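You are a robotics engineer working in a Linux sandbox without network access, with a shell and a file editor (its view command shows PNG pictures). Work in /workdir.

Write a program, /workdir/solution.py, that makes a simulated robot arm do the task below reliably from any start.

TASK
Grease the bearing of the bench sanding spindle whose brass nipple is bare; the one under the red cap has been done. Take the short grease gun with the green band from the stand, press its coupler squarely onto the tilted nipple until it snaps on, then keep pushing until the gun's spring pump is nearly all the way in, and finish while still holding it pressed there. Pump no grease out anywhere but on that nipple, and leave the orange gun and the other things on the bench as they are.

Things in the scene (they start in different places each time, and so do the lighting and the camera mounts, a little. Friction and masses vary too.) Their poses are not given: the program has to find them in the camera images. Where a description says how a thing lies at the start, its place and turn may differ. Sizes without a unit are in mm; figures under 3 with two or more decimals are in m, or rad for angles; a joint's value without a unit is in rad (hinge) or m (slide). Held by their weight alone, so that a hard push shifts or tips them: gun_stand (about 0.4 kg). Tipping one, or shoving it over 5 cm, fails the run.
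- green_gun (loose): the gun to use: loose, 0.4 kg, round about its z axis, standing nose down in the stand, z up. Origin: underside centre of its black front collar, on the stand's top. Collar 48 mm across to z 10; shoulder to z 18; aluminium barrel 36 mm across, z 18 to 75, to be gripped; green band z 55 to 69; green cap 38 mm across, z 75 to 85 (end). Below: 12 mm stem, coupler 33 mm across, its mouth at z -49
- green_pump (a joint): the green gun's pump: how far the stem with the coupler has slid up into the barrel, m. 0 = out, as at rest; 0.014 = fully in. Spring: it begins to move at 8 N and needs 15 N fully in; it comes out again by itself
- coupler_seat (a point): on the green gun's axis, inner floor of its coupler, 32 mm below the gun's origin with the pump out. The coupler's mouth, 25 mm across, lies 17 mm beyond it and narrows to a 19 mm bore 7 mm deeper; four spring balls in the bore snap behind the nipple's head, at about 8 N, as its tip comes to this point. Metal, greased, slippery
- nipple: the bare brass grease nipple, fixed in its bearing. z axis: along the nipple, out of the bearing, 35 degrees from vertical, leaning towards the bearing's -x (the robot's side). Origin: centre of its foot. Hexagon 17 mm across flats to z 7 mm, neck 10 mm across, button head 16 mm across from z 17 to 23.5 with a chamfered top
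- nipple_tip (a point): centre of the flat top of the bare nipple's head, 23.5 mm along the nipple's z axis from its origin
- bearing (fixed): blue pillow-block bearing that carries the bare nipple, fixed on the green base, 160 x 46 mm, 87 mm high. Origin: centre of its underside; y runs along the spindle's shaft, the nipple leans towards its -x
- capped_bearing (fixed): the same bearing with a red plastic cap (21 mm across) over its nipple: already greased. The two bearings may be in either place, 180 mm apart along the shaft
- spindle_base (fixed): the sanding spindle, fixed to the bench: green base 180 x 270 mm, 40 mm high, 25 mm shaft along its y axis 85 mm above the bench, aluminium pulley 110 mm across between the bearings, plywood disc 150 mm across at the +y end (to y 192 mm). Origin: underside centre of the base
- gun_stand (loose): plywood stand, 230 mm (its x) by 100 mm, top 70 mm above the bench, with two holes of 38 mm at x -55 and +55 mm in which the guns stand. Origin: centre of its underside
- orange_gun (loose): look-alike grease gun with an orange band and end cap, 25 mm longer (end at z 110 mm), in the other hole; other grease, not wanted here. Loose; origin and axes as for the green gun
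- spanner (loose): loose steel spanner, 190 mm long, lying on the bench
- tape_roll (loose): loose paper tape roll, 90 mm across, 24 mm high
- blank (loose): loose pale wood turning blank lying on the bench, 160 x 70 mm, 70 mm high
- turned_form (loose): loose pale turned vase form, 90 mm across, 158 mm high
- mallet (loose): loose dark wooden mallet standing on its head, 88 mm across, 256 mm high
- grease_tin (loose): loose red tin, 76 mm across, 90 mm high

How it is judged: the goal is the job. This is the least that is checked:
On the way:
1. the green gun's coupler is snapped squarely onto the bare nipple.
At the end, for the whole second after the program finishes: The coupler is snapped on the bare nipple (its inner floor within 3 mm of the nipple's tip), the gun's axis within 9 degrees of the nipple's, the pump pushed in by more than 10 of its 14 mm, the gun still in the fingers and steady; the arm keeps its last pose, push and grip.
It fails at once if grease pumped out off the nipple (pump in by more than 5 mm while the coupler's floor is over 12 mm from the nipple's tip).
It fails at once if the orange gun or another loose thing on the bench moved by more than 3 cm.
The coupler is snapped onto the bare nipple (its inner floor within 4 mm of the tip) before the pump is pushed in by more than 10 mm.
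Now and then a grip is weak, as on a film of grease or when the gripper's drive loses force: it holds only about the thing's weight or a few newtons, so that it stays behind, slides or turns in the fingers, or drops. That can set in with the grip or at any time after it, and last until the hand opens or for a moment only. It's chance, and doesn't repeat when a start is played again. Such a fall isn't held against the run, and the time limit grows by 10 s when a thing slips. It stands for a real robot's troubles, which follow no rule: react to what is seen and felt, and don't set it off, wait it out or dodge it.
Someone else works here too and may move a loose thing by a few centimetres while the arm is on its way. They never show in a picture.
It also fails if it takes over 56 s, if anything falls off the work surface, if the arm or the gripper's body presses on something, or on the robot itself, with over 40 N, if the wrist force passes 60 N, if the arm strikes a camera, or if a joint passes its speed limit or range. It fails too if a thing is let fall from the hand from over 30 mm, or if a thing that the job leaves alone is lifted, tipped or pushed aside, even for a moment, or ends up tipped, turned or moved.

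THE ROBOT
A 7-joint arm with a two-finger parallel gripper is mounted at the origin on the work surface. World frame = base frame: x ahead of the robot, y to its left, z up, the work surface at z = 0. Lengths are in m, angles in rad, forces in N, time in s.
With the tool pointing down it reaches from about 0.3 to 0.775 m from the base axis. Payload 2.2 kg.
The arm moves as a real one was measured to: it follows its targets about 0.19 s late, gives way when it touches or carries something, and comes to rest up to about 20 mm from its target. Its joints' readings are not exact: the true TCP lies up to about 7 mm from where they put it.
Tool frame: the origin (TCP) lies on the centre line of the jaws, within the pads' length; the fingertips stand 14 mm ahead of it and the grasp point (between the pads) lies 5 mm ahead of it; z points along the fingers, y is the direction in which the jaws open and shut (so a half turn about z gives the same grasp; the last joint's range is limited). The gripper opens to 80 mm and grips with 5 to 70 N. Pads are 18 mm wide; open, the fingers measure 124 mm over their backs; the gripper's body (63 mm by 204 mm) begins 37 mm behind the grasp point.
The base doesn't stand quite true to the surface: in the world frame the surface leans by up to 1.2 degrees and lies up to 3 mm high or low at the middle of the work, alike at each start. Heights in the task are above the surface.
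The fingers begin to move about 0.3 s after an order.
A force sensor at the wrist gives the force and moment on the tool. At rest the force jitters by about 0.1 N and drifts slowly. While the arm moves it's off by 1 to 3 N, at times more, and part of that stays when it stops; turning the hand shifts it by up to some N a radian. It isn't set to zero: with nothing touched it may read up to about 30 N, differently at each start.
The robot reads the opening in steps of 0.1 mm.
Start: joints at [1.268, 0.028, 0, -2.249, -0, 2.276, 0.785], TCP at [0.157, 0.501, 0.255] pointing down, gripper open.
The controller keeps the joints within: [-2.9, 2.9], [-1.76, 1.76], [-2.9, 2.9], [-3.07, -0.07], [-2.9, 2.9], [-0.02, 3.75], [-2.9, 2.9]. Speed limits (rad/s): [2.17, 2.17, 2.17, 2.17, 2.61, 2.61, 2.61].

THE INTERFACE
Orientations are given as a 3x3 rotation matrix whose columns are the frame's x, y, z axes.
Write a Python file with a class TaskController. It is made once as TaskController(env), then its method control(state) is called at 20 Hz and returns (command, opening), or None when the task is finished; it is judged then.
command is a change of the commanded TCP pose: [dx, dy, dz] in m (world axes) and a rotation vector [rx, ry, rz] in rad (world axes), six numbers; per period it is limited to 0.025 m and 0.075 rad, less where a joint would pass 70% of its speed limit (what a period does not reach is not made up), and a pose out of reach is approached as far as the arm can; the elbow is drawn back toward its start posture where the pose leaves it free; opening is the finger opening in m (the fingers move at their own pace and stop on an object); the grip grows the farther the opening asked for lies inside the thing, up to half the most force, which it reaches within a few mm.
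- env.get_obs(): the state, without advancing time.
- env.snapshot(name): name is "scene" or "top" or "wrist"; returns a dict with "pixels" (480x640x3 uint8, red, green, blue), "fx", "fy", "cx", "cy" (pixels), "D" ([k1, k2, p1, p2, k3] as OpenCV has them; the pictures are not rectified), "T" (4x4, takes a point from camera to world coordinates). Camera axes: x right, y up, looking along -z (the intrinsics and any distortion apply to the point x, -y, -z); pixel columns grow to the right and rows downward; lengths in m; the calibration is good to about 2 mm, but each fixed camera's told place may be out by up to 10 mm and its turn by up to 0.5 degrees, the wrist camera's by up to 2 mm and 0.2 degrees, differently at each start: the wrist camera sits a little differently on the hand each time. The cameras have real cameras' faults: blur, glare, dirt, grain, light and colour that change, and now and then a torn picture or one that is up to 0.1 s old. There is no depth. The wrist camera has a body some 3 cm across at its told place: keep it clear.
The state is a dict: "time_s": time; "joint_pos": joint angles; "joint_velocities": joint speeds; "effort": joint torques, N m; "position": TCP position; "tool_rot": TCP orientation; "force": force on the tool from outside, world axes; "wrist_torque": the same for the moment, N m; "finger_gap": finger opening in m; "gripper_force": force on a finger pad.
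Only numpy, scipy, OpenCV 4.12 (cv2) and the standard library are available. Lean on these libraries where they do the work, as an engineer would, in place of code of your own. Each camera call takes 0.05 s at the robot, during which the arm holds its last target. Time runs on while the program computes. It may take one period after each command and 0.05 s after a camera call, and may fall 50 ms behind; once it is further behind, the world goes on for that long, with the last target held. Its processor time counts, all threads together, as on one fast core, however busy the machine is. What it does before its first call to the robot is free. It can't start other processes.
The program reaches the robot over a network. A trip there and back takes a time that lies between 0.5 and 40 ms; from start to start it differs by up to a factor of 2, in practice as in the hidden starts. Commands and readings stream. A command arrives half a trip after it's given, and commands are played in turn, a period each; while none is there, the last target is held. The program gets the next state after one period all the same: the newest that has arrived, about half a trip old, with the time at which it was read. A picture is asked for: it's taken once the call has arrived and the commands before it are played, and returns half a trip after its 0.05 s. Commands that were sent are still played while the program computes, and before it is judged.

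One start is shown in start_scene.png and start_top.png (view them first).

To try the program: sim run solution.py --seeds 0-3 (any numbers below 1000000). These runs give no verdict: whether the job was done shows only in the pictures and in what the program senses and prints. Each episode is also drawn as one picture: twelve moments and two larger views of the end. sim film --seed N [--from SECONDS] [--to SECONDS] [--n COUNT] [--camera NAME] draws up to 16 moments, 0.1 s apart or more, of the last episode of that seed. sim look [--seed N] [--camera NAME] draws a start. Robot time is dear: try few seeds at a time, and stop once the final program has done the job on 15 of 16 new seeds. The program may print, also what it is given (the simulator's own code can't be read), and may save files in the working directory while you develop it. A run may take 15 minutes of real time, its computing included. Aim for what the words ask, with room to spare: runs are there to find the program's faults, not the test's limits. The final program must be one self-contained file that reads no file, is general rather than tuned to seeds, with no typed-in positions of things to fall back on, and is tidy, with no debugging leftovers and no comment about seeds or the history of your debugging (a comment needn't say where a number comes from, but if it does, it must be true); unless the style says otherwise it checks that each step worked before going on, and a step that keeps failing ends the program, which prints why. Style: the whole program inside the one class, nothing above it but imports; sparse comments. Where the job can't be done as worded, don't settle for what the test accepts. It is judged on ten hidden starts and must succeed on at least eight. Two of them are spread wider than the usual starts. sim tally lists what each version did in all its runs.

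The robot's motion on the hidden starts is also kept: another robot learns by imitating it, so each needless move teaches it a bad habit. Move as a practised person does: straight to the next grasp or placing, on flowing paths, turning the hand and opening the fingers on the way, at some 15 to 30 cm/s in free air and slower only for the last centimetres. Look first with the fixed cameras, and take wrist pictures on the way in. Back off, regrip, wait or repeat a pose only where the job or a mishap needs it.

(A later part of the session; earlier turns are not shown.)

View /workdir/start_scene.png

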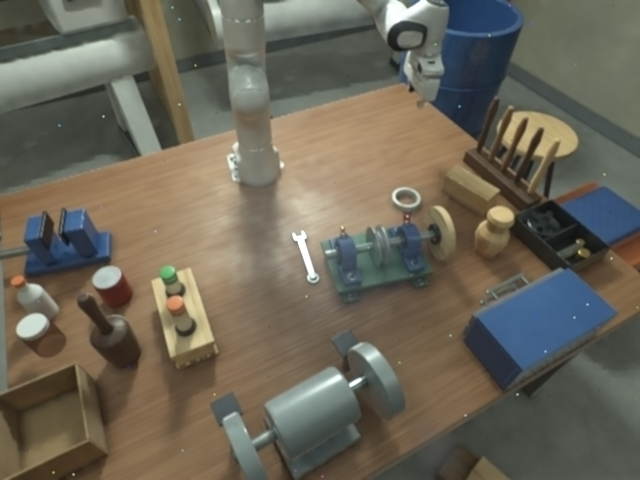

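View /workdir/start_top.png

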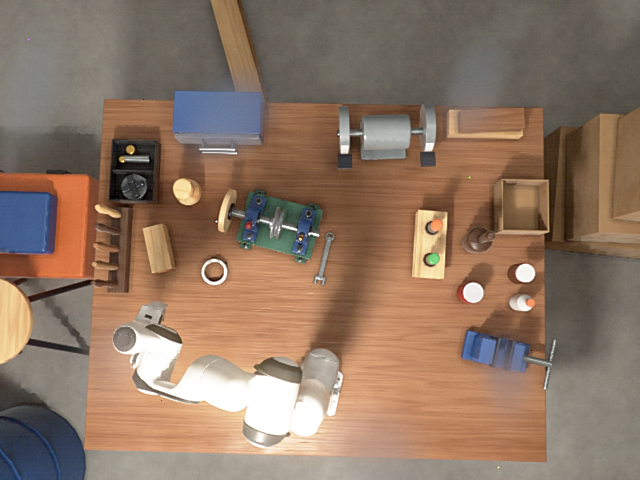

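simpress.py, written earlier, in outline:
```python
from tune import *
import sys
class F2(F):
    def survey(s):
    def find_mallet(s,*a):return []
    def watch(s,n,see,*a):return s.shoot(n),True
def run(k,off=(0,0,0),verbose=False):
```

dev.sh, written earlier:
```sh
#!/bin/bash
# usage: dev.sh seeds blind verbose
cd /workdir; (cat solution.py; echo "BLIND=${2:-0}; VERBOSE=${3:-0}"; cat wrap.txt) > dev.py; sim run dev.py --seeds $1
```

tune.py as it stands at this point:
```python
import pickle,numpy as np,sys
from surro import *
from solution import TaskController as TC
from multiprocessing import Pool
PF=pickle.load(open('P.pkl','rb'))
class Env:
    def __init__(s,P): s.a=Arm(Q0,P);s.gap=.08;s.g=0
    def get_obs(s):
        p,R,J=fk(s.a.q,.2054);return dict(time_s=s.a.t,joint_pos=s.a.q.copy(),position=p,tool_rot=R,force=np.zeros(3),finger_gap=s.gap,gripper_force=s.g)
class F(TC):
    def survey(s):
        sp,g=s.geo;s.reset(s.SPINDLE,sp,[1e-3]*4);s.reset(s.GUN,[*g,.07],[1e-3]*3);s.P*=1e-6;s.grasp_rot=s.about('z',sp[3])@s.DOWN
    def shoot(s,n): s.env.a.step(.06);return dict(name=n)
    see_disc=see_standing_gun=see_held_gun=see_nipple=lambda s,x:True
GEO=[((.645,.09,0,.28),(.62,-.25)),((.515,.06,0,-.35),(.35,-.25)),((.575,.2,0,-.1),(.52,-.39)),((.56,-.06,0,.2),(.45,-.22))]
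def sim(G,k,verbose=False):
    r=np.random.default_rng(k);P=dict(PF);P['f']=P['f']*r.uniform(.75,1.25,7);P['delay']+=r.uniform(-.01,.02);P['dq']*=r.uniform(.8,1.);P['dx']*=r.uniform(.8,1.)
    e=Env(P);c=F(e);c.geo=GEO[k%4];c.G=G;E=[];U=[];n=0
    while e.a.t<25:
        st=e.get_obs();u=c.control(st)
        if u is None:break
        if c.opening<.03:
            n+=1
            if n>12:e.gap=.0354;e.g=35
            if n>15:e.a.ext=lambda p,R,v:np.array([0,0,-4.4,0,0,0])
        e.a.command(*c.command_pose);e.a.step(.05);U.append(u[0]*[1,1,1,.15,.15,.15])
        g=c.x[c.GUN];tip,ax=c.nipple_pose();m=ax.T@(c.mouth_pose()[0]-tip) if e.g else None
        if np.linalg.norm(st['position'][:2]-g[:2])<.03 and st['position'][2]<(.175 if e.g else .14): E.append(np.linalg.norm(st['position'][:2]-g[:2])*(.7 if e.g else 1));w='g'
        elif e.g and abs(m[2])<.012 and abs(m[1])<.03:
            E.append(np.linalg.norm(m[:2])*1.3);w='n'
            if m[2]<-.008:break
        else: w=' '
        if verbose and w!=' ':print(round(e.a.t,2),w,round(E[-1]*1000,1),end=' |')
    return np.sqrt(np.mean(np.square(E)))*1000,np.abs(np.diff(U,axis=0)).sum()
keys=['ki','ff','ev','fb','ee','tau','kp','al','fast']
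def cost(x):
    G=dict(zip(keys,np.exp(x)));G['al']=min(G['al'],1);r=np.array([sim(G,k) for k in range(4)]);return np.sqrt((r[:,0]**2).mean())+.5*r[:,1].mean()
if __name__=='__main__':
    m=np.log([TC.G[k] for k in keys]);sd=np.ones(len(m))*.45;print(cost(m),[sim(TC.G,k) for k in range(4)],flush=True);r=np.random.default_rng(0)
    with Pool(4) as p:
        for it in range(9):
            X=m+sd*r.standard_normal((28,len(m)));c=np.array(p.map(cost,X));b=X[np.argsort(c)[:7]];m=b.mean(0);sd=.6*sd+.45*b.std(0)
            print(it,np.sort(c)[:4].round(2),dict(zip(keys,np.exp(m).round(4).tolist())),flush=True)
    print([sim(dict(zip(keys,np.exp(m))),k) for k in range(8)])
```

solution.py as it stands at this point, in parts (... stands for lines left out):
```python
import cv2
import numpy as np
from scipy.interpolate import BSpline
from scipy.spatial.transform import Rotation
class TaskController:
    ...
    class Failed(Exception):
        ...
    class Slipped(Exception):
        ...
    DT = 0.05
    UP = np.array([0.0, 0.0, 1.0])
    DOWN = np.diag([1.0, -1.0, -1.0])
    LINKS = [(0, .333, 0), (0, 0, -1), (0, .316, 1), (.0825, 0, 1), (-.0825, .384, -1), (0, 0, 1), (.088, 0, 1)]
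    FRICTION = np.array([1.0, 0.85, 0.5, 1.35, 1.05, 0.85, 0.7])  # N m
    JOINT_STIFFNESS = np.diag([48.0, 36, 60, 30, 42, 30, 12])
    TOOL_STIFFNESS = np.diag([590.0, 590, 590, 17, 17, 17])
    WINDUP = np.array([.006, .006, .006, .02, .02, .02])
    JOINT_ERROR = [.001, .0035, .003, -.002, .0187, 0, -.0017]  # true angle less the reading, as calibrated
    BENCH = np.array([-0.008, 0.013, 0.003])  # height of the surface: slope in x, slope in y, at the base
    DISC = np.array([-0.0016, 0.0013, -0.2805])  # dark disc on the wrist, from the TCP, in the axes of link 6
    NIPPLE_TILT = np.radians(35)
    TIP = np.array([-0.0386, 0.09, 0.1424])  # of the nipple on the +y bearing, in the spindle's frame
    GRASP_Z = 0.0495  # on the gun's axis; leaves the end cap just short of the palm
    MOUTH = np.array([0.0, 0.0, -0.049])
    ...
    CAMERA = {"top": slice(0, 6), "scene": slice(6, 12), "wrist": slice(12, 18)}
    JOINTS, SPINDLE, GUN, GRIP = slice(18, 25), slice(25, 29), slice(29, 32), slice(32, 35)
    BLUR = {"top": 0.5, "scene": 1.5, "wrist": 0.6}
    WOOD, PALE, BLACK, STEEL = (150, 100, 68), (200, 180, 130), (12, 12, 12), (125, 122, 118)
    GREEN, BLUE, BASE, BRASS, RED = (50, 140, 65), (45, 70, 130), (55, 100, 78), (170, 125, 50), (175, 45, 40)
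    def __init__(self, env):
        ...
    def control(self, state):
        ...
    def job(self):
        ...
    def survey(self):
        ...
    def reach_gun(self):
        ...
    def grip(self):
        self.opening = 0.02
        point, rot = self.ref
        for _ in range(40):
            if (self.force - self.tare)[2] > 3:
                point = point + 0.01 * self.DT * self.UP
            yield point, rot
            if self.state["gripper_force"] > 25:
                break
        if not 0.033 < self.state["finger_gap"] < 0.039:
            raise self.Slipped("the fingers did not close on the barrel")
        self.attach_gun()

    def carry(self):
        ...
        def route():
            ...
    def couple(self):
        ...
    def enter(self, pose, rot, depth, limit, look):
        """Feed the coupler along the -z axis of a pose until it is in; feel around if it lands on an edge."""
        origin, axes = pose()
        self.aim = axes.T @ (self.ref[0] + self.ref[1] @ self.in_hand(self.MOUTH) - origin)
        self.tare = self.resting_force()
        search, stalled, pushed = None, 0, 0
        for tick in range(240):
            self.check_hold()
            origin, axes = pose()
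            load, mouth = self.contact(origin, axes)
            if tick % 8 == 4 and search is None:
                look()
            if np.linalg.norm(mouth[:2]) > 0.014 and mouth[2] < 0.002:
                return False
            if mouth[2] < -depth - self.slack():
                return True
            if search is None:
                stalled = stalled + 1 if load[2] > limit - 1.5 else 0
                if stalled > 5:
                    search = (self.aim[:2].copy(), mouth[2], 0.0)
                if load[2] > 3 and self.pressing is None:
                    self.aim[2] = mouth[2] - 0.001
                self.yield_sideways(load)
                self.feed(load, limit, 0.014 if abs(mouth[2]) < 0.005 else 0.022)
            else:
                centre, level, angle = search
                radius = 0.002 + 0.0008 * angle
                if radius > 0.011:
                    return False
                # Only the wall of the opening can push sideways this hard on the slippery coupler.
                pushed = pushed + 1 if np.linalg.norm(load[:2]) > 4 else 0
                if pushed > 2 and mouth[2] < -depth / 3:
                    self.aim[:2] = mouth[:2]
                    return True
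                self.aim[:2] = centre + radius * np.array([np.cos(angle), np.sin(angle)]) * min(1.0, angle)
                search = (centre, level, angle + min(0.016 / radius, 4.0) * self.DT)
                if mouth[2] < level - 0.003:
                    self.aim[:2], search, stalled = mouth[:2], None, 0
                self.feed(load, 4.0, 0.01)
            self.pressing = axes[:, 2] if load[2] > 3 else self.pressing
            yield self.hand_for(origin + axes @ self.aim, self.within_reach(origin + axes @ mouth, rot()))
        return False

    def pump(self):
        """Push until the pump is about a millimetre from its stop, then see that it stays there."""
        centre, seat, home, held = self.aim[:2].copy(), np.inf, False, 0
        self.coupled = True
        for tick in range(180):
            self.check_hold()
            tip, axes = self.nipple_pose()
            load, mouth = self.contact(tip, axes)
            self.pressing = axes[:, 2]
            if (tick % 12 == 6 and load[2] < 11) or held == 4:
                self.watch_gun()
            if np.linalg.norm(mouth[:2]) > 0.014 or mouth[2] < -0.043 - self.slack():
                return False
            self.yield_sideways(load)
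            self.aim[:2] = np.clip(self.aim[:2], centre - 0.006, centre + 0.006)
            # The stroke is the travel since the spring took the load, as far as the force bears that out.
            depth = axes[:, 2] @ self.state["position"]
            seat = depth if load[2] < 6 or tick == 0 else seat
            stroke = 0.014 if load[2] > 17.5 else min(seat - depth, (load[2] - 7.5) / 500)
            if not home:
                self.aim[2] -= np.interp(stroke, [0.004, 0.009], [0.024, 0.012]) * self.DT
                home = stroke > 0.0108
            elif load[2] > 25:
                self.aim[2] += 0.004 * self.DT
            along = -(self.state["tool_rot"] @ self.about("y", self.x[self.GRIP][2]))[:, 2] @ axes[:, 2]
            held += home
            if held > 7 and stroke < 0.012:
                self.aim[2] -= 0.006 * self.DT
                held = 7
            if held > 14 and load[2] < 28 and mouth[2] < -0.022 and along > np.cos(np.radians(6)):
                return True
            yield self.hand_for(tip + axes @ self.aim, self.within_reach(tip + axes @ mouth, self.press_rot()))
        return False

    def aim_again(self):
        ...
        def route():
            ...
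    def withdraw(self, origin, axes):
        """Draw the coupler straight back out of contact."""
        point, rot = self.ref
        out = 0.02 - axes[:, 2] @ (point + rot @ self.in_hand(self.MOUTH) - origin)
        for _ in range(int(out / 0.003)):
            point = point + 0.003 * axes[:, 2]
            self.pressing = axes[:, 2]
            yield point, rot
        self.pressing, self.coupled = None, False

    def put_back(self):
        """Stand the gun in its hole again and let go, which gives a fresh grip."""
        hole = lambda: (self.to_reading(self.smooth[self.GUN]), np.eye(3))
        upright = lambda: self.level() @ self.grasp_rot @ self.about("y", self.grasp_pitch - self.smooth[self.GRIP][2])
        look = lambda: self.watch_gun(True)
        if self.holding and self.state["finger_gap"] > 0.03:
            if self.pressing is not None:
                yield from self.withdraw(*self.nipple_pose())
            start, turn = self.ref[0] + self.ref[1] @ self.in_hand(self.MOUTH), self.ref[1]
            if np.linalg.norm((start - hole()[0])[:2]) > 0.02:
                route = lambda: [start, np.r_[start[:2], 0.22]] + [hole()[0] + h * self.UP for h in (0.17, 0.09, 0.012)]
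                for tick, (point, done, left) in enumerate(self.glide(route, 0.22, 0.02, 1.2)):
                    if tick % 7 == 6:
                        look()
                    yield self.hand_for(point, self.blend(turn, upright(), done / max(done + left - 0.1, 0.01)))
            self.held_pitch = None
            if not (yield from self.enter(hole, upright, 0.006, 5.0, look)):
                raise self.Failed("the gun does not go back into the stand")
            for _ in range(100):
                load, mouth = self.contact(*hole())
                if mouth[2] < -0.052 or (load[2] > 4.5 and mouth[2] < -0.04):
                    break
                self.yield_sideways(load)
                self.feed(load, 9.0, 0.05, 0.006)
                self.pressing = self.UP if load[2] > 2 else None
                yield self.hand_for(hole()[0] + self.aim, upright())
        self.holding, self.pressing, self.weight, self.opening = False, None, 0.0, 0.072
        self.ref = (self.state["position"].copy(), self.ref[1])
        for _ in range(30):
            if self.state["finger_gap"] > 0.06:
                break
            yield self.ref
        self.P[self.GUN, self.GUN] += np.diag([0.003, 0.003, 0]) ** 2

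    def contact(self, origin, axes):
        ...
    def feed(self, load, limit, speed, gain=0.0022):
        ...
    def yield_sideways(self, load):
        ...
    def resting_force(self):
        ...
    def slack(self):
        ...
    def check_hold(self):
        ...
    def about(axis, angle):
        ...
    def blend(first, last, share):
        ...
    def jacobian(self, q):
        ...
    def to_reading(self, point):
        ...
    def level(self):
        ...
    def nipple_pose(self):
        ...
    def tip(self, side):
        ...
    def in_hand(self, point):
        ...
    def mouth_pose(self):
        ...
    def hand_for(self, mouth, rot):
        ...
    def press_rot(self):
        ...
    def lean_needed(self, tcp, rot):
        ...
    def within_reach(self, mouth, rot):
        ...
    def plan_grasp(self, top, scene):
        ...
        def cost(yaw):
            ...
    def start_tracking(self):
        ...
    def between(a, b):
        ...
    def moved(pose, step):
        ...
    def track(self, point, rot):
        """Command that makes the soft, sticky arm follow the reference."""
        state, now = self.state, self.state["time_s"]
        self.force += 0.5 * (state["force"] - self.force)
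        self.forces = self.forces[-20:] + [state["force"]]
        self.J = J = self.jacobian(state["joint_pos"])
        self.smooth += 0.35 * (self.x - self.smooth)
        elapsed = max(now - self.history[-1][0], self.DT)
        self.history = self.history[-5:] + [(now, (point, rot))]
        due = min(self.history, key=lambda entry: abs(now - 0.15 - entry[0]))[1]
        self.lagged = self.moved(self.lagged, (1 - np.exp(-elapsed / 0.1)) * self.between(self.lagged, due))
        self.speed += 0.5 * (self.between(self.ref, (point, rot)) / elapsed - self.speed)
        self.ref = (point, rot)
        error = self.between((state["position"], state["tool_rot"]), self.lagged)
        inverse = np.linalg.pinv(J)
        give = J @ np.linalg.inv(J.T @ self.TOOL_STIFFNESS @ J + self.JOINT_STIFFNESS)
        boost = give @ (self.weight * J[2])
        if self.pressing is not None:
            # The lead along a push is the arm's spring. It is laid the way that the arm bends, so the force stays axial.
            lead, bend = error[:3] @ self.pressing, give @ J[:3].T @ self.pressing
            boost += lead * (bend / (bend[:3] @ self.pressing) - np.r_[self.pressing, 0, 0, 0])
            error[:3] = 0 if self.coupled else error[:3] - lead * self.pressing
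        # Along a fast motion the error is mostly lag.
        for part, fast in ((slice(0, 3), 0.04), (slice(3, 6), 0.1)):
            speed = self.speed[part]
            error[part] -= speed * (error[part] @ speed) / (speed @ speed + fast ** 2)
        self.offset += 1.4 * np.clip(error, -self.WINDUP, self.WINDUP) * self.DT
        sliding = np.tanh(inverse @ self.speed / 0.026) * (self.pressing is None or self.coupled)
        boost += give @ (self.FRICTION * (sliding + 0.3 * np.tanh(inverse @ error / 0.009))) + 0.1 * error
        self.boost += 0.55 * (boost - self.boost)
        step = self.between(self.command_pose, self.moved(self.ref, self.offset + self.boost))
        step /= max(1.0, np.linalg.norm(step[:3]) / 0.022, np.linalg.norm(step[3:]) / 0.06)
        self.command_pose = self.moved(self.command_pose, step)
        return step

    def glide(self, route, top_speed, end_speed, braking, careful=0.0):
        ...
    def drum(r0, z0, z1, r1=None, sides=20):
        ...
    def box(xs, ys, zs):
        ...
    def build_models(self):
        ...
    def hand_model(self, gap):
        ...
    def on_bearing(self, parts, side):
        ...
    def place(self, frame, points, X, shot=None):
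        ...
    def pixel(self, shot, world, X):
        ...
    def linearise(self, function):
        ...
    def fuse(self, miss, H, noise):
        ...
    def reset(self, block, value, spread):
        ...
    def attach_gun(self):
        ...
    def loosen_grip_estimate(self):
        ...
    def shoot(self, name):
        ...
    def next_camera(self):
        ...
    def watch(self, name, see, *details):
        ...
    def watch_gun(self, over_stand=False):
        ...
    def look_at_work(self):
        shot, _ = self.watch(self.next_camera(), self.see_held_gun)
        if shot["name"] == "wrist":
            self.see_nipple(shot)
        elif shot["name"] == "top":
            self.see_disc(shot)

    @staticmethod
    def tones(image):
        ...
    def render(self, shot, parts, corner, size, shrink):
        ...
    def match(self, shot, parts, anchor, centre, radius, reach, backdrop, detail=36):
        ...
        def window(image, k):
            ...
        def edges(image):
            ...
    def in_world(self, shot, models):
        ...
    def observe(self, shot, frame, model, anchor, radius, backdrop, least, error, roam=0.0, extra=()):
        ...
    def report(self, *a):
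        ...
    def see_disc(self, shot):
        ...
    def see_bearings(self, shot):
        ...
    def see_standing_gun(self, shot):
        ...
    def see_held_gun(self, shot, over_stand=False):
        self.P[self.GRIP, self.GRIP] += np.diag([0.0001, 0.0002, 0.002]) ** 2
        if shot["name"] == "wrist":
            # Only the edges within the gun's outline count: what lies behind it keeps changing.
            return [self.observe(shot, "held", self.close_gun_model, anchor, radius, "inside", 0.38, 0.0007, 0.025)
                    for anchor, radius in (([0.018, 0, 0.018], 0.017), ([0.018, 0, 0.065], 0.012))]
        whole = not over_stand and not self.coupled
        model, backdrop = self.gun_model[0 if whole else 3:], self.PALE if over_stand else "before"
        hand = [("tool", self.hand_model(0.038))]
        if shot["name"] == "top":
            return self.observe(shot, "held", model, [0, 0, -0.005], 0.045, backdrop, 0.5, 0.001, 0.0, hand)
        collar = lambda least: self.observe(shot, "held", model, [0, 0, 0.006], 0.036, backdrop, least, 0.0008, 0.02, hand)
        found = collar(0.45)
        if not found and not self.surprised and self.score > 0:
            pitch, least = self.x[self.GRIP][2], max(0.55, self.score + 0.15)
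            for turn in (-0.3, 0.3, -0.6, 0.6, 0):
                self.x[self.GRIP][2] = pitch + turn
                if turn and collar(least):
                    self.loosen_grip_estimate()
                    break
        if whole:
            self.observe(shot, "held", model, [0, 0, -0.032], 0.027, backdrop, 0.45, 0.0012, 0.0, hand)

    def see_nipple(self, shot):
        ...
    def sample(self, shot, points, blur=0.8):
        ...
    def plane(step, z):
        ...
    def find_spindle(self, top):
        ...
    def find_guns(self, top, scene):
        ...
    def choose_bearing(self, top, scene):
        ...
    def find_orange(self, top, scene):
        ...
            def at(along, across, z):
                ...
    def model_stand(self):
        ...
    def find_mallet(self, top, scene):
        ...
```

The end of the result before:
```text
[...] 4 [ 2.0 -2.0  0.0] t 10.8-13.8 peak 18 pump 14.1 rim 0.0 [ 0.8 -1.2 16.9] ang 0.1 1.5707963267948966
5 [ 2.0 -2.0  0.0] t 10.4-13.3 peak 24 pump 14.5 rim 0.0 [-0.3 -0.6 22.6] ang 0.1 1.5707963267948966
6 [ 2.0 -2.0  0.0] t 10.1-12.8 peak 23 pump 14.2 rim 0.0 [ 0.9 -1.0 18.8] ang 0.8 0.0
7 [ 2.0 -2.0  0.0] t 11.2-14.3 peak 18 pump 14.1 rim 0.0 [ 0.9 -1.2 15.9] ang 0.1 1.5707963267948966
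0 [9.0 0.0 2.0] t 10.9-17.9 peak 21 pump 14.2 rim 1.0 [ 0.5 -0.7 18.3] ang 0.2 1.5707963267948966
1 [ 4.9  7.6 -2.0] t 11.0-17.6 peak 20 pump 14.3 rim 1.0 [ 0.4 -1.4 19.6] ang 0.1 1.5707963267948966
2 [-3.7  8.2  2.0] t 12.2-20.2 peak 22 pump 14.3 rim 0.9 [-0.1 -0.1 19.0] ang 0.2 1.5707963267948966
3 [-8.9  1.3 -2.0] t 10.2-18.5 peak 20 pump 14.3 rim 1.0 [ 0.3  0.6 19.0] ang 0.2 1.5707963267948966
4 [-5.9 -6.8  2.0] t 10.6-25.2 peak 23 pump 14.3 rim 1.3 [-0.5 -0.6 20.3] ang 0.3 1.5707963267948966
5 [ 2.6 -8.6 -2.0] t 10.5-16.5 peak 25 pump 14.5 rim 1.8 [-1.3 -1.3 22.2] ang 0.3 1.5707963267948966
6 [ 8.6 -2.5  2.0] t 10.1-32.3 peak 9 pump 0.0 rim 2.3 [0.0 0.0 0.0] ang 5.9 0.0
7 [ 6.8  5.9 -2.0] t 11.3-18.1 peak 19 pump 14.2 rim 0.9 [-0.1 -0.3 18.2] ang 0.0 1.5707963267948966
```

```bash
cd /workdir; python3 - <<'E'
s=open('solution.py').read()
def rep(a,b,n=1):
    global s
    assert s.count(a)==n,(s.count(a),a); s=s.replace(a,b)
rep("        sliding = np.tanh(inverse @ self.speed / 0.026) * (self.pressing is None or self.coupled)\n","        sliding = np.tanh(inverse @ speed / 0.026)\n")
rep("        boost = give @ (self.weight * J[2])\n","        boost, speed = give @ (self.weight * J[2]), self.speed.copy()\n")
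rep("            error[:3] = 0 if self.coupled else error[:3] - lead * self.pressing\n","""            if self.coupled:
                error[:3] = 0
            else:
                error[:3] -= lead * self.pressing
                speed[:3] -= (speed[:3] @ self.pressing) * self.pressing
""")
rep("""            speed = self.speed[part]
            error[part] -= speed * (error[part] @ speed) / (speed @ speed + fast ** 2)""","""            error[part] -= speed[part] * (error[part] @ speed[part]) / (speed[part] @ speed[part] + fast ** 2)""")
rep("""        if shot["name"] == "top":
            return self.observe(shot, "held", model, [0, 0, -0.005], 0.045, backdrop, 0.5, 0.001, 0.0, hand)
""","""        if shot["name"] == "top":
            if self.spin == 0:
                self.observe(shot, "held", model, [0, 0, -0.005], 0.045, backdrop, 0.5, 0.001, 0.0, hand)
            return
""")
rep('"inside", 0.38','"inside", 0.45')
open('solution.py','w').write(s)
E
export OMP_NUM_THREADS=1 OPENBLAS_NUM_THREADS=1; python3 simpress.py; python3 -c "
from simpress import *
run(6,(.0086,-.0025,.002),True)" | awk 'NR%3==0' | head -50;  python3 -c "
from simpress import *
run(3,(.002,-.002,0),True)" | head -60
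```

```text
At 15.5 s: the coupler is not on the nipple; aiming again
At 23.7 s: the coupler is not on the nipple; aiming again
At 15.3 s: the coupler is not on the nipple; aiming again
0 [ 2.0 -2.0  0.0] t 11.0-15.4 peak 20 pump 14.3 rim 0.0 [ 1.3 -0.5 19.4] ang 0.2 1.5707963267948966
1 [ 2.0 -2.0  0.0] t 10.9-13.9 peak 17 pump 14.1 rim 0.0 [ 0.9 -1.5 16.7] ang 0.0 1.5707963267948966
2 [ 2.0 -2.0  0.0] t 12.4-16.0 peak 17 pump 14.1 rim 0.0 [ 0.7 -0.9 16.6] ang 0.2 1.5707963267948966
3 [ 2.0 -2.0  0.0] t 10.1-12.6 peak 44 pump 13.6 rim 0.0 [ 2.2 -1.1 14.8] ang 0.5 1.5707963267948966
4 [ 2.0 -2.0  0.0] t 10.8-13.8 peak 18 pump 14.1 rim 0.0 [ 0.8 -1.2 16.9] ang 0.1 1.5707963267948966
5 [ 2.0 -2.0  0.0] t 10.4-13.3 peak 24 pump 14.5 rim 0.0 [-0.3 -0.6 22.6] ang 0.1 1.5707963267948966
6 [ 2.0 -2.0  0.0] t 10.1-12.8 peak 23 pump 14.2 rim 0.0 [ 0.9 -1.0 18.8] ang 0.8 0.0
7 [ 2.0 -2.0  0.0] t 11.2-14.3 peak 18 pump 14.1 rim 0.0 [ 0.9 -1.2 15.9] ang 0.1 1.5707963267948966
0 [9.0 0.0 2.0] t 10.9-33.3 peak 21 pump 14.3 rim 3.8 [ 0.4 -1.2 19.3] ang 0.1 1.5707963267948966
1 [ 4.9  7.6 -2.0] t 11.0-17.6 peak 18 pump 14.2 rim 0.9 [ 0.8 -0.8 18.3] ang 0.0 1.5707963267948966
2 [-3.7  8.2  2.0] t 12.2-20.2 peak 21 pump 14.3 rim 0.8 [-0.0  0.0 20.3] ang 0.0 1.5707963267948966
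3 [-8.9  1.3 -2.0] t 10.2-16.0 peak 21 pump 14.2 rim 1.5 [-0.3  0.4 18.2] ang 0.2 1.5707963267948966
4 [-5.9 -6.8  2.0] t 10.6-16.0 peak 23 pump 14.4 rim 0.8 [-0.4 -0.7 20.5] ang 0.2 1.5707963267948966
5 [ 2.6 -8.6 -2.0] t 10.5-16.7 peak 27 pump 14.2 rim 1.8 [-0.0  0.0 18.7] ang 0.2 1.5707963267948966
6 [ 8.6 -2.5  2.0] t 10.1-23.8 peak 21 pump 14.3 rim 2.4 [-0.1 -1.1 19.8] ang 0.1 0.0
7 [ 6.8  5.9 -2.0] t 11.3-18.2 peak 18 pump 14.1 rim 0.8 [ 0.3 -0.4 17.2] ang 0.1 1.5707963267948966
10.2 False [ 0.0 -0.1 -1.2] [1.0 0.2 0.0] [-1.2  0.3  9.0]
10.35 False [-0.0 -0.1 -1.0] [ 2.4 -0.3 -0.3] [0.6 0.1 9.1]
10.56 False [-0.0 -0.1 -0.2] [ 3.1 -0.3  0.4] [0.8 0.1 5.1]
10.71 False [0.8 0.3 0.5] [ 1.7 -0.2  1.3] [0.6 0.0 5.5]
10.86 False [1.5 2.3 1.0] [ 1.3 -0.3  1.3] [ 0.4 -0.2  5.7]
11.01 False [-0.1  3.2  1.5] [ 0.4 -0.2  1.6] [-0.0 -0.4  2.9]
11.16 False [-2.2  3.0  1.4] [-0.4  0.8  1.8] [ 0.2 -0.2  1.6]
11.31 False [-4.0  1.4  0.5] [-1.2  1.5  1.8] [ 0.2 -0.0  1.7]
11.46 False [-4.6 -1.0 -1.0] [-1.9  1.4  1.7] [0.4 0.4 2.8]
11.61 False [-3.9 -3.4 -1.8] [-2.6  0.3  1.5] [0.5 0.7 5.0]
11.76 False [-2.2 -5.1 -1.7] [-3.3 -1.7  1.2] [0.3 1.1 7.3]
11.91 False [ 0.1 -5.9 -1.0] [-4.2 -3.7  1.2] [-0.8  1.0  6.4]
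12.06 False [ 2.5 -5.6 -0.3] [-4.2 -5.1  1.5] [-0.6  0.6  3.8]
12.21 False [ 4.7 -4.5 -0.2] [-1.8 -5.8  1.5] [-0.7  0.2  4.3]
12.36 False [ 6.2 -2.6 -0.2] [ 0.9 -5.6  1.5] [-0.4 -0.4  2.8]
12.51 False [ 7.0 -0.3 -0.4] [ 4.8 -4.3  1.7] [0.0 0.0 0.0]
12.66 False [ 6.9  2.1 -1.9] [ 7.1 -2.0  1.0] [0.0 0.0 0.0]
12.81 False [ 6.1  4.4 -3.4] [7.2 0.5 0.2] [0.0 0.0 0.0]
12.96 False [ 4.5  6.2 -4.9] [ 7.0  1.8 -0.5] [ 1.2 -3.2  1.4]
13.11 False [ 2.5  7.5 -6.4] [ 6.7  2.0 -1.0] [ 2.3 -5.1  2.2]
13.26 False [ 0.2  8.2 -7.3] [ 6.3  1.9 -1.5] [ 3.8 -7.1  3.2]
13.41 False [-2.2  8.1 -7.7] [ 5.9  1.9 -1.8] [ 5.2 -8.1  3.9]
13.56 False [-4.5  7.4 -7.8] [ 5.4  1.7 -1.9] [ 7.0 -8.8  4.5]
13.71 False [-6.5  6.0 -7.8] [ 4.9  1.6 -2.1] [ 8.9 -9.2  5.1]
13.86 False [-8.1  4.2 -7.7] [ 4.4  1.4 -2.2] [10.6 -9.3  5.6]
14.01 False [-9.1  2.0 -7.2] [ 3.9  1.2 -2.0] [11.9 -8.9  5.9]
14.16 False [-9.6 -0.4 -6.7] [ 3.5  0.9 -1.7] [12.7 -7.7  5.9]
14.31 False [-9.4 -2.8 -6.1] [ 3.0  0.2 -1.4] [12.9 -5.5  5.6]
14.46 False [-8.7 -5.0 -5.5] [ 2.8 -0.7 -1.4] [13.2 -3.4  5.4]
14.61 False [-7.4 -7.1 -5.0] [ 2.6 -1.5 -1.5] [13.4 -1.8  5.4]
14.76 False [-5.6 -8.8 -4.6] [ 2.6 -2.2 -1.5] [13.6 -0.2  5.5]
14.91 False [ -3.6 -10.0  -4.1] [ 2.5 -2.8 -1.5] [13.8  1.1  5.5]
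15.06 False [ -1.3 -10.7  -3.6] [ 2.5 -3.3 -1.4] [13.7  2.2  5.5]
15.21 False [  1.1 -10.9  -3.1] [ 2.4 -3.8 -1.1] [13.1  3.0  5.4]
At 15.3 s: the coupler is not on the nipple; aiming again
15.46 False [  2.7 -10.7  -2.8] [ 2.4 -4.4 -0.5] [11.0  3.7  4.6]
15.61 False [  2.7 -10.7  -2.8] [ 2.0 -5.2  1.1] [0.0 0.0 0.0]
15.76 False [  2.7 -10.7  -2.8] [-10.8 -10.3   4.2] [0.0 0.0 0.0]
15.97 False [  2.7 -10.7  -2.8] [-19.4 -12.5  14.0] [0.0 0.0 0.0]
16.18 False [  2.7 -10.7  -2.8] [-20.3 -11.1  22.4] [0.0 0.0 0.0]
16.33 False [  2.7 -10.7  -2.8] [-22.7  -6.7  34.8] [0.0 0.0 0.0]
16.54 False [  2.7 -10.7  -2.8] [-26.7  -3.3  46.6] [0.0 0.0 0.0]
16.75 False [  2.7 -10.7  -2.8] [-27.1  -0.4  54.2] [0.0 0.0 0.0]
16.96 False [  2.7 -10.7  -2.8] [-24.9   0.9  53.1] [0.0 0.0 0.0]
17.11 False [  2.7 -10.7  -2.8] [-18.5   1.1  40.2] [0.0 0.0 0.0]
17.32 False [  2.7 -10.7  -2.8] [-11.5  -1.1  29.0] [0.0 0.0 0.0]
17.53 False [  2.7 -10.7  -2.8] [-7.0 -0.8 21.6] [0.0 0.0 0.0]
17.74 False [  2.7 -10.7  -2.8] [-5.6 -0.4 17.3] [0.0 0.0 0.0]
17.89 False [ 0.1 -0.2  7.8] [-3.9  0.0 11.5] [0.0 0.0 0.0]
18.1 False [ 0.0 -0.1  4.5] [-4.8 -0.0  9.0] [0.0 0.0 0.0]
10.1 False [ 0.0 -0.1 -3.8] [-0.5 -0.5  0.2] [0.0 0.0 0.0]
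10.15 False [ 0.0 -0.1 -4.5] [-0.5 -0.5 -0.8] [0.0 0.0 0.0]
10.2 False [ 0.0 -0.1 -5.2] [-0.6 -0.5 -1.5] [0.0 0.0 0.0]
10.25 False [ 0.0 -0.1 -5.9] [-0.6 -0.4 -2.2] [0.0 0.0 0.0]
10.3 False [ 0.0 -0.1 -6.6] [-0.7 -0.3 -2.9] [0.0 0.0 0.0]
10.35 False [ 0.0 -0.1 -7.3] [-0.7 -0.3 -3.5] [0.0 0.0 0.0]
10.4 False [ 0.0 -0.1 -8.0] [-0.7 -0.2 -4.1] [ 0.3 -0.2  0.1]
10.51 False [ 0.0 -0.1 -8.7] [-0.7 -0.2 -4.7] [ 0.6 -0.4  0.3]
10.56 False [ 0.0 -0.1 -9.8] [-0.1 -0.5 -5.9] [ 0.6 -0.4  0.3]
10.61 False [  0.0  -0.1 -10.9] [ 0.2 -0.6 -6.5] [ 0.6 -0.5  0.3]
10.66 False [  0.0  -0.1 -12.0] [ 0.3 -0.8 -7.0] [ 0.8 -0.6  0.4]
10.71 False [  0.0  -0.1 -13.1] [ 0.5 -0.8 -7.5] [ 1.0 -0.9 -0.0]
10.76 False [  0.0  -0.1 -14.2] [ 0.8 -1.0 -8.2] [ 0.8 -0.7 -0.0]
10.81 False [  0.0  -0.1 -15.3] [ 1.0 -1.2 -9.0] [ 0.6 -0.5  0.0]
10.86 True [  0.0  -0.1 -16.5] [  0.9  -1.1 -10.0] [ 0.2 -0.2  5.0]
10.91 True [  0.0  -0.1 -17.7] [  1.4  -1.0 -10.8] [ 0.2 -0.6  5.0]
10.96 True [  0.0  -0.1 -18.9] [  1.6  -0.7 -11.6] [ 0.2 -0.5  5.0]
11.01 True [  0.0  -0.1 -20.1] [  1.6  -0.8 -12.4] [ 0.2 -0.5  5.0]
11.06 True [  0.0  -0.1 -21.3] [  1.3  -0.9 -13.2] [ 0.7 -0.7 -0.0]
11.11 True [  0.0  -0.1 -22.5] [  0.9  -1.1 -14.1] [ 1.4 -0.8 -0.0]
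11.22 True [  0.0  -0.1 -23.7] [  0.5  -1.5 -15.4] [ 0.7 -0.3  8.5]
11.27 True [  0.0  -0.1 -24.9] [  0.9  -1.5 -18.2] [ 0.3 -0.2  8.9]
11.32 True [  0.0  -0.1 -26.1] [  1.1  -1.1 -19.0] [ 0.4 -0.5  9.2]
11.37 True [  0.0  -0.1 -27.3] [  1.3  -1.0 -19.4] [ 0.4 -0.4  9.4]
11.42 True [  0.0  -0.1 -28.5] [  1.3  -0.9 -19.9] [ 0.6 -0.7  9.7]
11.47 True [  0.0  -0.1 -29.7] [  1.2  -0.9 -20.5] [ 0.8 -0.8 10.1]
11.52 True [  0.0  -0.1 -30.9] [  1.1  -1.0 -21.2] [ 1.1 -0.8 10.5]
11.57 True [  0.0  -0.1 -32.1] [  0.9  -1.1 -22.1] [ 1.2 -0.8 11.0]
11.62 True [  0.0  -0.1 -33.3] [  0.8  -1.2 -23.2] [ 1.3 -0.7 11.6]
11.67 True [  0.0  -0.1 -34.3] [  0.7  -1.3 -24.3] [ 1.6 -0.8 12.2]
11.72 True [  0.0  -0.1 -35.2] [  0.6  -1.4 -25.5] [ 1.9 -0.9 12.8]
11.77 True [  0.1  -0.1 -36.0] [  0.6  -1.4 -26.8] [ 2.0 -1.0 13.4]
11.82 True [  0.2  -0.1 -36.6] [  0.6  -1.4 -28.1] [ 1.9 -1.0 14.1]
11.87 True [  0.3  -0.1 -37.2] [  0.6  -1.4 -29.4] [ 1.8 -1.2 14.8]
11.92 True [  0.4  -0.1 -37.8] [  0.7  -1.2 -30.7] [ 1.0 -1.1 26.4]
11.97 True [  0.4  -0.1 -37.8] [  1.2  -1.1 -31.8] [-0.0 -0.3 34.3]
12.02 True [  0.5  -0.1 -37.8] [  2.9  -0.8 -32.2] [-2.9 -1.3 38.7]
12.07 True [  0.5  -0.1 -37.6] [  4.0  -1.6 -32.6] [-3.9  0.8 43.5]
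12.18 True [  0.5  -0.1 -37.4] [  3.9  -2.6 -32.8] [-3.2  0.3 41.5]
12.23 True [  0.3  -0.1 -37.2] [  3.8  -2.0 -32.7] [-3.5 -0.1 38.6]
12.28 True [  0.2  -0.1 -37.0] [  3.8  -1.9 -32.5] [-3.1 -0.2 35.7]
12.33 True [ -0.1  -0.1 -36.8] [  3.7  -1.9 -32.3] [-2.2 -0.2 30.8]
12.38 True [ -0.3  -0.1 -36.6] [  3.4  -1.9 -32.0] [-1.1 -0.2 26.4]
12.43 True [ -0.4  -0.1 -36.4] [  3.1  -1.8 -31.7] [-0.1 -0.1 23.0]
12.48 True [ -0.5  -0.1 -36.2] [  2.7  -1.4 -31.5] [-0.1 -0.2 21.1]
12.53 True [ -0.6  -0.1 -36.0] [  2.1  -0.9 -31.4] [ 0.3 -1.8 19.6]
12.58 True [ -0.6  -0.1 -36.0] [  1.3  -0.6 -31.3] [ 1.3 -1.5 16.4]
12.63 True [ -0.6  -0.1 -36.0] [  0.7  -1.0 -31.1] [ 2.2 -1.2 14.9]
```

```bash
cd /workdir; python3 - <<'E'
s=open('solution.py').read()
def rep(a,b,n=1):
    global s
    assert s.count(a)==n,(s.count(a),a); s=s.replace(a,b)
def between(a,b,new):
    global s
    i=s.index(a);j=s.index(b,i); s=s[:i]+new+s[j:]
between("        search, stalled, pushed = None","    def pump(self):",'''        search, stalled, caught = None, 0, False
        for tick in range(220):
            self.check_hold()
            origin, axes = pose()
            load, mouth = self.contact(origin, axes)
            if tick % 8 == 4 and search is None:
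                look()
            if np.linalg.norm(mouth[:2]) > 0.015 and mouth[2] < 0.002:
                return False
            if mouth[2] < -depth - self.slack():
                return True
            if load[2] > 3 and self.pressing is None:
                self.pressing, self.aim[2] = axes[:, 2], mouth[2] - 0.001
            if search is None:
                stalled = stalled + 1 if load[2] > limit - 1.5 else 0
                if stalled > 5:
                    if caught and mouth[2] < -depth / 2:
                        return True
                    search = (self.aim[:2].copy(), mouth[2], 0.0)
                self.yield_sideways(load)
                self.feed(load, limit, 0.014 if abs(mouth[2]) < 0.005 else 0.022)
            else:
                centre, level, angle = search
                radius = 0.002 + 0.0008 * angle
                if radius > 0.011:
                    return False
                self.aim[:2] = centre + radius * np.array([np.cos(angle), np.sin(angle)]) * min(1.0, angle)
                search = (centre, level, angle + min(0.018 / radius, 4.0) * self.DT)
                # Only the wall of the opening can push this hard sideways on the slippery coupler.
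                caught = np.linalg.norm(load[:2]) > 3
                if caught or mouth[2] < level - 0.003:
                    self.aim[:2], search, stalled = mouth[:2] + 0.0007 * load[:2], None, 0
                self.feed(load, 5.0, 0.01)
            yield self.hand_for(origin + axes @ self.aim, self.within_reach(origin + axes @ mouth, rot()))
        return False

''')
rep("                home = stroke > 0.0108\n","                home = stroke - 0.25 * axes[:, 2] @ self.J[:3] @ self.state[\"joint_velocities\"] > 0.0138 and stroke > 0.007\n")
rep("        point, rot = self.ref\n        out = 0.02","        point, rot = self.ref\n        self.offset, self.coupled = self.free_offset.copy(), False\n        out = 0.02")
rep("        self.pressing, self.coupled = None, False\n\n    def put_back","        self.pressing = None\n\n    def put_back")
rep("        if self.pressing is not None:\n            # The lead","        if self.pressing is None:\n            self.free_offset = self.offset.copy()\n        else:\n            # The lead")
open('solution.py','w').write(s)
t=open('tune.py').read().replace("joint_pos=s.a.q.copy(),","joint_pos=s.a.q.copy(),joint_velocities=s.a.v.copy(),");open('tune.py','w').write(t)
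E
export OMP_NUM_THREADS=1 OPENBLAS_NUM_THREADS=1; python3 simpress.py; mkdir -p d/cal; mv d/run_* d/cal; ./dev.sh 13-20
```

```text
0 [ 2.0 -2.0  0.0] t 11.0-14.2 peak 22 pump 14.0 rim 0.0 [ 1.4 -0.1 15.5] ang 0.1 1.5707963267948966
1 [ 2.0 -2.0  0.0] t 10.9-14.1 peak 20 pump 14.3 rim 0.0 [ 0.6 -1.7 19.3] ang 0.0 1.5707963267948966
2 [ 2.0 -2.0  0.0] t 12.4-15.7 peak 18 pump 14.2 rim 0.0 [ 0.7 -0.9 17.8] ang 0.2 1.5707963267948966
3 [ 2.0 -2.0  0.0] t 10.1-12.5 peak 28 pump 14.3 rim 0.0 [ 0.4 -1.0 19.5] ang 0.3 1.5707963267948966
4 [ 2.0 -2.0  0.0] t 10.8-13.9 peak 19 pump 14.2 rim 0.0 [ 0.7 -1.1 18.4] ang 0.1 1.5707963267948966
5 [ 2.0 -2.0  0.0] t 10.4-13.3 peak 24 pump 14.5 rim 0.0 [-0.3 -0.6 22.6] ang 0.1 1.5707963267948966
6 [ 2.0 -2.0  0.0] t 10.1-12.8 peak 23 pump 14.1 rim 0.0 [ 1.0 -1.0 17.2] ang 0.9 0.0
7 [ 2.0 -2.0  0.0] t 11.2-14.7 peak 23 pump 14.4 rim 0.0 [ 0.7 -1.2 21.0] ang 0.1 1.5707963267948966
0 [9.0 0.0 2.0] t 10.9-17.3 peak 21 pump 14.2 rim 1.0 [ 0.5 -1.1 18.7] ang 0.1 1.5707963267948966
1 [ 4.9  7.6 -2.0] t 11.0-17.7 peak 22 pump 14.5 rim 1.0 [ 0.3 -0.8 22.3] ang 0.1 1.5707963267948966
2 [-3.7  8.2  2.0] t 12.2-20.0 peak 21 pump 14.3 rim 0.9 [-0.0  0.0 20.3] ang 0.1 1.5707963267948966
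3 [-8.9  1.3 -2.0] t 10.2-16.1 peak 23 pump 14.3 rim 1.5 [-0.0  0.0 20.1] ang 0.1 1.5707963267948966
4 [-5.9 -6.8  2.0] t 10.6-15.9 peak 23 pump 14.3 rim 0.8 [-0.4 -0.7 20.3] ang 0.2 1.5707963267948966
5 [ 2.6 -8.6 -2.0] t 10.5-16.4 peak 25 pump 14.5 rim 1.8 [-1.3 -1.2 22.4] ang 0.3 1.5707963267948966
6 [ 8.6 -2.5  2.0] t 10.1-15.6 peak 21 pump 14.2 rim 2.3 [-0.4 -0.6 17.4] ang 0.0 0.0
7 [ 6.8  5.9 -2.0] t 11.3-18.4 peak 22 pump 14.4 rim 1.1 [-0.0 -0.0 21.1] ang 0.0 1.5707963267948966
seed 13: ran (17.24 s, 0.29 s of it while the program computed)
  peaks (forces smoothed over 0.04 s; joint_speed as a share of its limit): {'wrist_N': 14.04, 'joint_speed': 0.42}
  printed:
    a54b3 wrist mean 110 mouth [ -0.    0.1 -31.7] grip [-1.3 47.8  0.2] spin 1.6 q4min -2.611 cpu max 0.15
seed 14: ran (15.84 s, 0.39 s of it while the program computed)
  peaks (forces smoothed over 0.04 s; joint_speed as a share of its limit): {'wrist_N': 15.33, 'joint_speed': 0.63}
  printed:
    64f70 wrist mean 96 mouth [  0.7  -0.9 -34. ] grip [-0.7 48.   0.3] spin 1.6 q4min -2.647 cpu max 0.13
seed 15: ran (15.48 s, 0.32 s of it while the program computed)
  peaks (forces smoothed over 0.04 s; joint_speed as a share of its limit): {'wrist_N': 24.5, 'joint_speed': 0.36}
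  printed:
    35915 wrist mean 133 mouth [ -1.5  -0.9 -34.7] grip [ 0.6 48.3 -0. ] spin 1.6 q4min -2.910 cpu max 0.15
seed 16: ran (17.52 s, 0.17 s of it while the program computed)
  peaks (forces smoothed over 0.04 s; joint_speed as a share of its limit): {'wrist_N': 20.57, 'joint_speed': 0.51}
  printed:
    00a6c wrist mean 108 mouth [  0.4   0.5 -33.1] grip [-0.3 48.3  0.3] spin 1.6 q4min -2.707 cpu max 0.14
seed 17: ran (16.02 s, 0.33 s of it while the program computed)
  peaks (forces smoothed over 0.04 s; joint_speed as a share of its limit): {'wrist_N': 18.95, 'joint_speed': 0.4}
  printed:
    7a056 wrist mean 6 mouth [ -1.   -0.2 -33.3] grip [ 0.8 47.6  0.2] spin 1.6 q4min -2.841 cpu max 0.05
seed 18: ran (17.03 s, 0.33 s of it while the program computed)
  peaks (forces smoothed over 0.04 s; joint_speed as a share of its limit): {'wrist_N': 12.65, 'joint_speed': 0.42}
  printed:
    5767f wrist mean 2 mouth [ -0.8  -0.8 -32.6] grip [ 0.1 49.2  0.3] spin 1.6 q4min -2.954 cpu max 0.06
seed 19: ran (16.32 s, 0.23 s of it while the program computed)
  peaks (forces smoothed over 0.04 s; joint_speed as a share of its limit): {'wrist_N': 12.85, 'joint_speed': 0.58}
  printed:
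    1c4c0 wrist mean 1 mouth [ -2.3  -0.2 -32.4] grip [ 0.4 47.5  0.2] spin 1.6 q4min -2.970 cpu max 0.07
seed 20: ran (15.84 s, 0.38 s of it while the program computed)
  peaks (forces smoothed over 0.04 s; joint_speed as a share of its limit): {'wrist_N': 19.66, 'joint_speed': 0.64}
  printed:
    50ecd wrist mean 0 mouth [  1.7  -0.4 -33.8] grip [ 1.7 47.9  0. ] spin 1.6 q4min -2.947 cpu max 0.06
seed 13 drawn, picture: /workdir/pics/film_50_13.png
seed 14 drawn, picture: /workdir/pics/film_50_14.png
seed 15 drawn, picture: /workdir/pics/film_50_15.png
seed 16 drawn, picture: /workdir/pics/film_50_16.png
seed 17 drawn, picture: /workdir/pics/film_50_17.png
seed 18 drawn, picture: /workdir/pics/film_50_18.png
seed 19 drawn, picture: /workdir/pics/film_50_19.png
seed 20 drawn, picture: /workdir/pics/film_50_20.png
8 run
```

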